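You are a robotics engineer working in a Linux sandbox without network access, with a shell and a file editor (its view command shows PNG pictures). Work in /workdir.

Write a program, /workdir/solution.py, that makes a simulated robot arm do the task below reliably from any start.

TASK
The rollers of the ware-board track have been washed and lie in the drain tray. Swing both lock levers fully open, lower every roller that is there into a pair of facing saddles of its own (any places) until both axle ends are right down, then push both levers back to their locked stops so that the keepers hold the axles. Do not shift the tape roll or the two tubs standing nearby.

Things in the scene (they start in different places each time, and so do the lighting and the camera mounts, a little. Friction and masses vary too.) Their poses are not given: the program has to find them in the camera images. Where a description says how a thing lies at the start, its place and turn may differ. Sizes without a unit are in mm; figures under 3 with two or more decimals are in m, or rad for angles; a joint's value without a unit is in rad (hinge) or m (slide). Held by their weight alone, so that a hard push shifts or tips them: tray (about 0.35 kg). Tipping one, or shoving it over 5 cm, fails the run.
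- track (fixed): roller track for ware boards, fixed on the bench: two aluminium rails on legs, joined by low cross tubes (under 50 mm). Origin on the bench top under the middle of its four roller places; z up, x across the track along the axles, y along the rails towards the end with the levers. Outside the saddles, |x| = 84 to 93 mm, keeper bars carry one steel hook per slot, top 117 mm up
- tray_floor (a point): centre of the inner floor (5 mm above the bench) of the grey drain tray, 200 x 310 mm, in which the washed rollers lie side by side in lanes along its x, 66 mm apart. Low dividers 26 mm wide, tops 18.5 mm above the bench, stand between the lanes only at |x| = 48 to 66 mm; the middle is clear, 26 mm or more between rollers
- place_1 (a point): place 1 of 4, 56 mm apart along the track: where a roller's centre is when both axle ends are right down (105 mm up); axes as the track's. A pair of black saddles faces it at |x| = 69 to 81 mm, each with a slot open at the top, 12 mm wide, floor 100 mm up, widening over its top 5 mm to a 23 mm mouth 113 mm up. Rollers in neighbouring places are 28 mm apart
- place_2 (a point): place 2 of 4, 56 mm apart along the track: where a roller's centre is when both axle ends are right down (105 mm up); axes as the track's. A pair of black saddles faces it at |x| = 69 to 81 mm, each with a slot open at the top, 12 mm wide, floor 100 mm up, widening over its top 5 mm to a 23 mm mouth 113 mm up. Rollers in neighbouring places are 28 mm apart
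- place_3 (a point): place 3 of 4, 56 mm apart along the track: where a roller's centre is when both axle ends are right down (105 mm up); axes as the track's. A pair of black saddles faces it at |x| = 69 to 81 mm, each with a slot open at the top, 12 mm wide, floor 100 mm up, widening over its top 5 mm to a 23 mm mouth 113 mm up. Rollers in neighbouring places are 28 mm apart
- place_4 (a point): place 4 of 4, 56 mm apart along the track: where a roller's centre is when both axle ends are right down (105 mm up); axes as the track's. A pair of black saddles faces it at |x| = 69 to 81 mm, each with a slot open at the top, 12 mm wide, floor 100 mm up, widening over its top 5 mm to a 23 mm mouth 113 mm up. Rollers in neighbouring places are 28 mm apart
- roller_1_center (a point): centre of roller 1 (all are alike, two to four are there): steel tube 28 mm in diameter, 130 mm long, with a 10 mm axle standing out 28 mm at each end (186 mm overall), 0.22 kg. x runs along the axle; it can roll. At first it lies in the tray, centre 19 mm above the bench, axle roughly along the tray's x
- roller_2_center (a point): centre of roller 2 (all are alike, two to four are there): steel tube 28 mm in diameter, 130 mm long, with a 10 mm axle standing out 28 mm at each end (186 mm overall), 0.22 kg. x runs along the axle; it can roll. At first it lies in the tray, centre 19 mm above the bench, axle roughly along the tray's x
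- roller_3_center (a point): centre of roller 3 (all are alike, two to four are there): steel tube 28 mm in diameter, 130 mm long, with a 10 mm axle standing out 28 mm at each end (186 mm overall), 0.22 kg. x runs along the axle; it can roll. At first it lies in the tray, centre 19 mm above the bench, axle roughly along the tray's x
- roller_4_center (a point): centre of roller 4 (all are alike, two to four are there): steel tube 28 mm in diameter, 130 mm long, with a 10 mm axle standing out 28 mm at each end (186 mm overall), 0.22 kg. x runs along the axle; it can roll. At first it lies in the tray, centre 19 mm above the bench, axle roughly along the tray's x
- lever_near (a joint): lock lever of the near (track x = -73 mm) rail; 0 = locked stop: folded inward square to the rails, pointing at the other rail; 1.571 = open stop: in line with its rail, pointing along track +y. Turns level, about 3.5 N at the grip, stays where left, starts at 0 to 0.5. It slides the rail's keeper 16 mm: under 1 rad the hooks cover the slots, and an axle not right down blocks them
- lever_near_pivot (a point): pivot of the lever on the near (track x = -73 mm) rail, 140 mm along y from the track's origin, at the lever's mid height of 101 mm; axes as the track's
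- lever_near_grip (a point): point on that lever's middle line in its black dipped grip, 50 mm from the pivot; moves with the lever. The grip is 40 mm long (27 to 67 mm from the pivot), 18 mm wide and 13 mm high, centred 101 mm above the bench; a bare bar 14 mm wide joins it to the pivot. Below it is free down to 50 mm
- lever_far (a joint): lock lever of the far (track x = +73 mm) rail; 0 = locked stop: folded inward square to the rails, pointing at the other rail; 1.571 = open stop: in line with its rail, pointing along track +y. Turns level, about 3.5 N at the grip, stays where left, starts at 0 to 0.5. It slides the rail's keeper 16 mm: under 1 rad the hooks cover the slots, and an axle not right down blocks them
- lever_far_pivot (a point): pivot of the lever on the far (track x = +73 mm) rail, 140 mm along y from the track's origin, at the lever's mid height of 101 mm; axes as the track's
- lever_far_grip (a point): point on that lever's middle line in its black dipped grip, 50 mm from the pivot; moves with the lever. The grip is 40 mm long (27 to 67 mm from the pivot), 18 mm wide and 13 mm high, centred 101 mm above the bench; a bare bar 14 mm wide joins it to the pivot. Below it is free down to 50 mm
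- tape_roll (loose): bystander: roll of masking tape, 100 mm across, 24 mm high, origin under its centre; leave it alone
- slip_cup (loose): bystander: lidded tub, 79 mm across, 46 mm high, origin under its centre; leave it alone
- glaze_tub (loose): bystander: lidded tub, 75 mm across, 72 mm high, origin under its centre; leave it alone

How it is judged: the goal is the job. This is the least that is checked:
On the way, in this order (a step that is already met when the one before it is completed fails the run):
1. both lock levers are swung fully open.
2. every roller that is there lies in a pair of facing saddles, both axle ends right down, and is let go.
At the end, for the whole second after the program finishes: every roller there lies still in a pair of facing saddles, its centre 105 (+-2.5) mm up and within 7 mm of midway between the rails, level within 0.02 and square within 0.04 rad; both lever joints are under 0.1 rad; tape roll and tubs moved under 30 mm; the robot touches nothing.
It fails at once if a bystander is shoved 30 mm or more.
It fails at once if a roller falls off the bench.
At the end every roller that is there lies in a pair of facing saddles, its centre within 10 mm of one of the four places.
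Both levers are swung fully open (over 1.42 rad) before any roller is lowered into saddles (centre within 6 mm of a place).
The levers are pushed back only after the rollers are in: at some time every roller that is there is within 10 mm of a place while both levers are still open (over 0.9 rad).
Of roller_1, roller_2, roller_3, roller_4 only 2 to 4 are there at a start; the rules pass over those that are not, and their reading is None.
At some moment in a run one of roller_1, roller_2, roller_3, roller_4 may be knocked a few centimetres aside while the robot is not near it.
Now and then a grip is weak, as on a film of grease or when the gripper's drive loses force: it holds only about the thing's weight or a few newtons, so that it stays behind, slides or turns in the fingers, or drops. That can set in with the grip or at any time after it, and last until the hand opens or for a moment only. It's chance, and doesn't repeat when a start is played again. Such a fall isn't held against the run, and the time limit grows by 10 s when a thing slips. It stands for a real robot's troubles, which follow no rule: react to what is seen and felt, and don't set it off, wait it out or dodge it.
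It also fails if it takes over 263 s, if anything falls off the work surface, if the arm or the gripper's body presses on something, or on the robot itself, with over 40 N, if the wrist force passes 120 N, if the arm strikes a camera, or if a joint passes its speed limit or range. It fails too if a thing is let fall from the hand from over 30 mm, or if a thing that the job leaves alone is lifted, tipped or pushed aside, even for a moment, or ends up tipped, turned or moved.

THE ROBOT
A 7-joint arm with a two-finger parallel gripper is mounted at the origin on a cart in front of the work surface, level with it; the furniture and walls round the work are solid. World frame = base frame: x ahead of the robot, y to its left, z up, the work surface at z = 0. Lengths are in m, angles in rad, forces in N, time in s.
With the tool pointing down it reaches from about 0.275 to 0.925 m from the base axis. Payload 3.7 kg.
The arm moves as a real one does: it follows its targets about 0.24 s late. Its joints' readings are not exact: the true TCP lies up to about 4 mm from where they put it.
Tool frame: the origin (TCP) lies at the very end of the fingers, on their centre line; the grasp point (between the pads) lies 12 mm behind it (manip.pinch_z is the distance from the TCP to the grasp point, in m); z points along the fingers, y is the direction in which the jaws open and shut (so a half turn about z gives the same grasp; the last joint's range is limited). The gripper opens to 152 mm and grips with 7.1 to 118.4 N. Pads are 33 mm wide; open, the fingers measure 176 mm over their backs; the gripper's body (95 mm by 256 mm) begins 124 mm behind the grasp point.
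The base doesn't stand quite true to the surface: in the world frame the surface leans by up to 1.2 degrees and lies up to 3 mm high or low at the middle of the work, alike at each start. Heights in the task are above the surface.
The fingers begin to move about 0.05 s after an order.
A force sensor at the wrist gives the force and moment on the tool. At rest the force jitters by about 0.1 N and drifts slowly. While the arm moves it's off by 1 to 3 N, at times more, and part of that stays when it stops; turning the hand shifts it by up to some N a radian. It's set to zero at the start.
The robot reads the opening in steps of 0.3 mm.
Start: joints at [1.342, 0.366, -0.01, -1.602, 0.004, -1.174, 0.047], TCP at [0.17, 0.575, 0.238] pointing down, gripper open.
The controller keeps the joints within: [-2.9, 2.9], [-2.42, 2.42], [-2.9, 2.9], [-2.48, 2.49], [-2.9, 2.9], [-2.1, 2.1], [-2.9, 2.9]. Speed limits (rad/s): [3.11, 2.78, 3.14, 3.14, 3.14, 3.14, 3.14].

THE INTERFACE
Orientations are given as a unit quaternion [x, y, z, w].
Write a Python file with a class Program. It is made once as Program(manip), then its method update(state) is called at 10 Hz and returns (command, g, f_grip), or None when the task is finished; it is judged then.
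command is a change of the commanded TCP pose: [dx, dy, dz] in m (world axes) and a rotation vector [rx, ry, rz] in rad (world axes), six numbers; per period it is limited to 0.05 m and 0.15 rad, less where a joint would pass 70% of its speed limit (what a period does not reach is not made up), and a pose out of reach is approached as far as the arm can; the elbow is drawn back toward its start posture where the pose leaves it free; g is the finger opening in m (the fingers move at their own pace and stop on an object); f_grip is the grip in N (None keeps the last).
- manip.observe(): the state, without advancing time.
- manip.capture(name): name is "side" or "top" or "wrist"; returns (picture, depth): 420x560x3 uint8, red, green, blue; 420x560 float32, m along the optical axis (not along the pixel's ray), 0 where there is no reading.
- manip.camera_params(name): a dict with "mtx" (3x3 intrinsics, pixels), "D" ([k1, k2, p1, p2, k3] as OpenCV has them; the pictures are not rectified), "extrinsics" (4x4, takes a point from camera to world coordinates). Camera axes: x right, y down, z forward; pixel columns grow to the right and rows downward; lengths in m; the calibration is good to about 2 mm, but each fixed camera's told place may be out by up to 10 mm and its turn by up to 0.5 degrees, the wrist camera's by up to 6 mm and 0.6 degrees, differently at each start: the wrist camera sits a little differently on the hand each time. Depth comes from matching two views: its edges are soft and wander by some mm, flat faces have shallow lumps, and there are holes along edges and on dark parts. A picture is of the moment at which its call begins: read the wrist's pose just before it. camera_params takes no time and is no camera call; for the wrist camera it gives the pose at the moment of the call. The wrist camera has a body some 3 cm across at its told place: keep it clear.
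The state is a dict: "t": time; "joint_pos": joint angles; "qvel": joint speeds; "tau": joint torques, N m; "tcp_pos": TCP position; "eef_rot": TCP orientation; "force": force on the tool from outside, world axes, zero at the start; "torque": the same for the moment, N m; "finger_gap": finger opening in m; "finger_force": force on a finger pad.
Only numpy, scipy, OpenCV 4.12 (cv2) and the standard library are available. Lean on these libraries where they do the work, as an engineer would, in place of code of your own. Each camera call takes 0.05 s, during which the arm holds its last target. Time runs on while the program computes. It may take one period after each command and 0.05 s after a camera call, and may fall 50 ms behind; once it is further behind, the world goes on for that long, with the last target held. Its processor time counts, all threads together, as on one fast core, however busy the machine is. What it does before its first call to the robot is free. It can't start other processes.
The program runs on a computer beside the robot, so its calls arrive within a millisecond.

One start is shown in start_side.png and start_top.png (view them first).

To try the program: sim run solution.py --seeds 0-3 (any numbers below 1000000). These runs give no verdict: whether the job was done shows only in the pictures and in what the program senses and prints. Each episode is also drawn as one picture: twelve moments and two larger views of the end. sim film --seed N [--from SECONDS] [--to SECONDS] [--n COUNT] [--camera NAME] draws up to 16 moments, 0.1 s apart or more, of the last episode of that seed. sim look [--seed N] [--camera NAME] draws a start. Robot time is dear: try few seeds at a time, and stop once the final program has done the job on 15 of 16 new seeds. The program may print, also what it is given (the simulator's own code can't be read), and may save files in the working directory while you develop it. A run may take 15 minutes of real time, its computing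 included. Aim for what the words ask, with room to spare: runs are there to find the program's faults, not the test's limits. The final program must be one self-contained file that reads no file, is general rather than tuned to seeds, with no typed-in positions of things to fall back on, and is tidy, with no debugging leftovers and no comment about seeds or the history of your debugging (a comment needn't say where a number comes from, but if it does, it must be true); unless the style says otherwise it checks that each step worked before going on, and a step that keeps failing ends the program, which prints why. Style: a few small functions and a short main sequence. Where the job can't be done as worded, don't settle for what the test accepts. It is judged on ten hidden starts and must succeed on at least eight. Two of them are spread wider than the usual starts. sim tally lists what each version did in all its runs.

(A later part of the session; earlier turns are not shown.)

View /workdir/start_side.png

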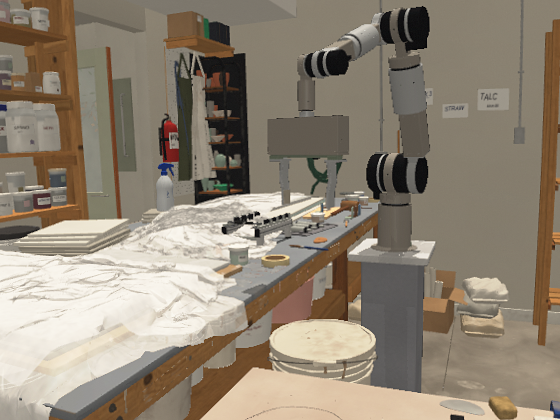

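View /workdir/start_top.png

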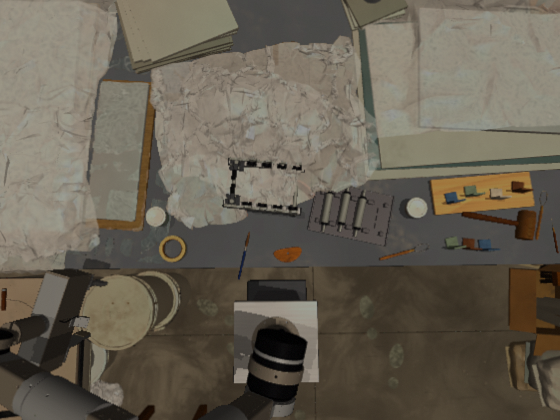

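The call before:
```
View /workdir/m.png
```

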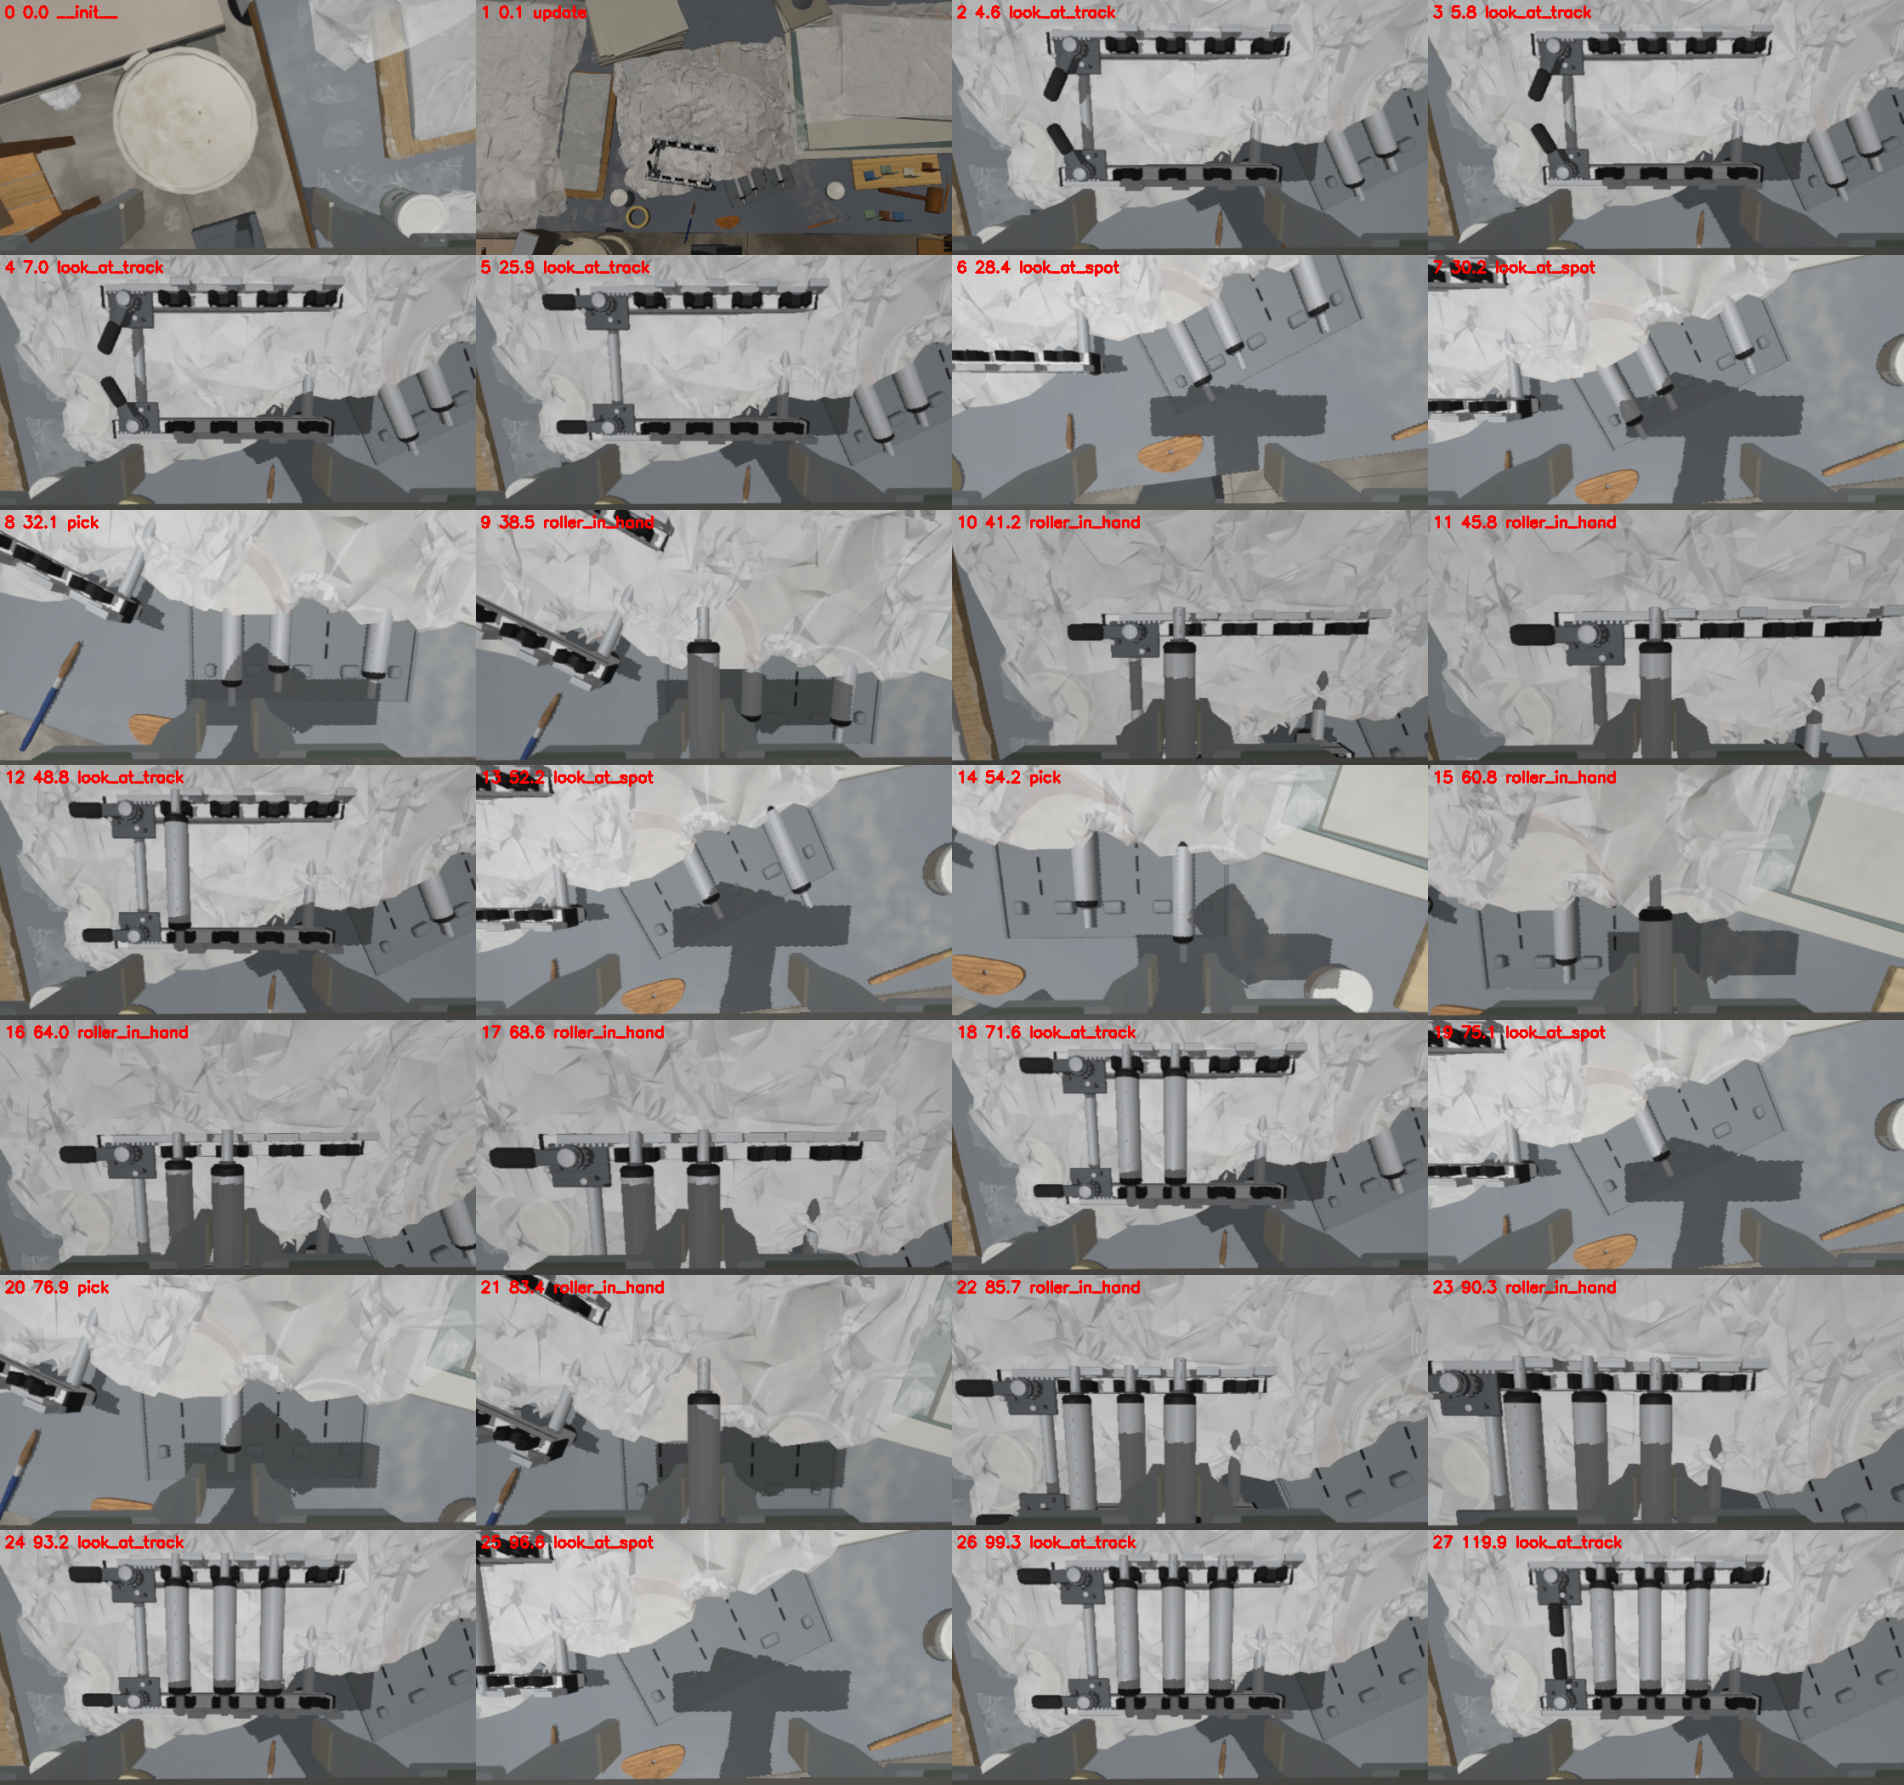

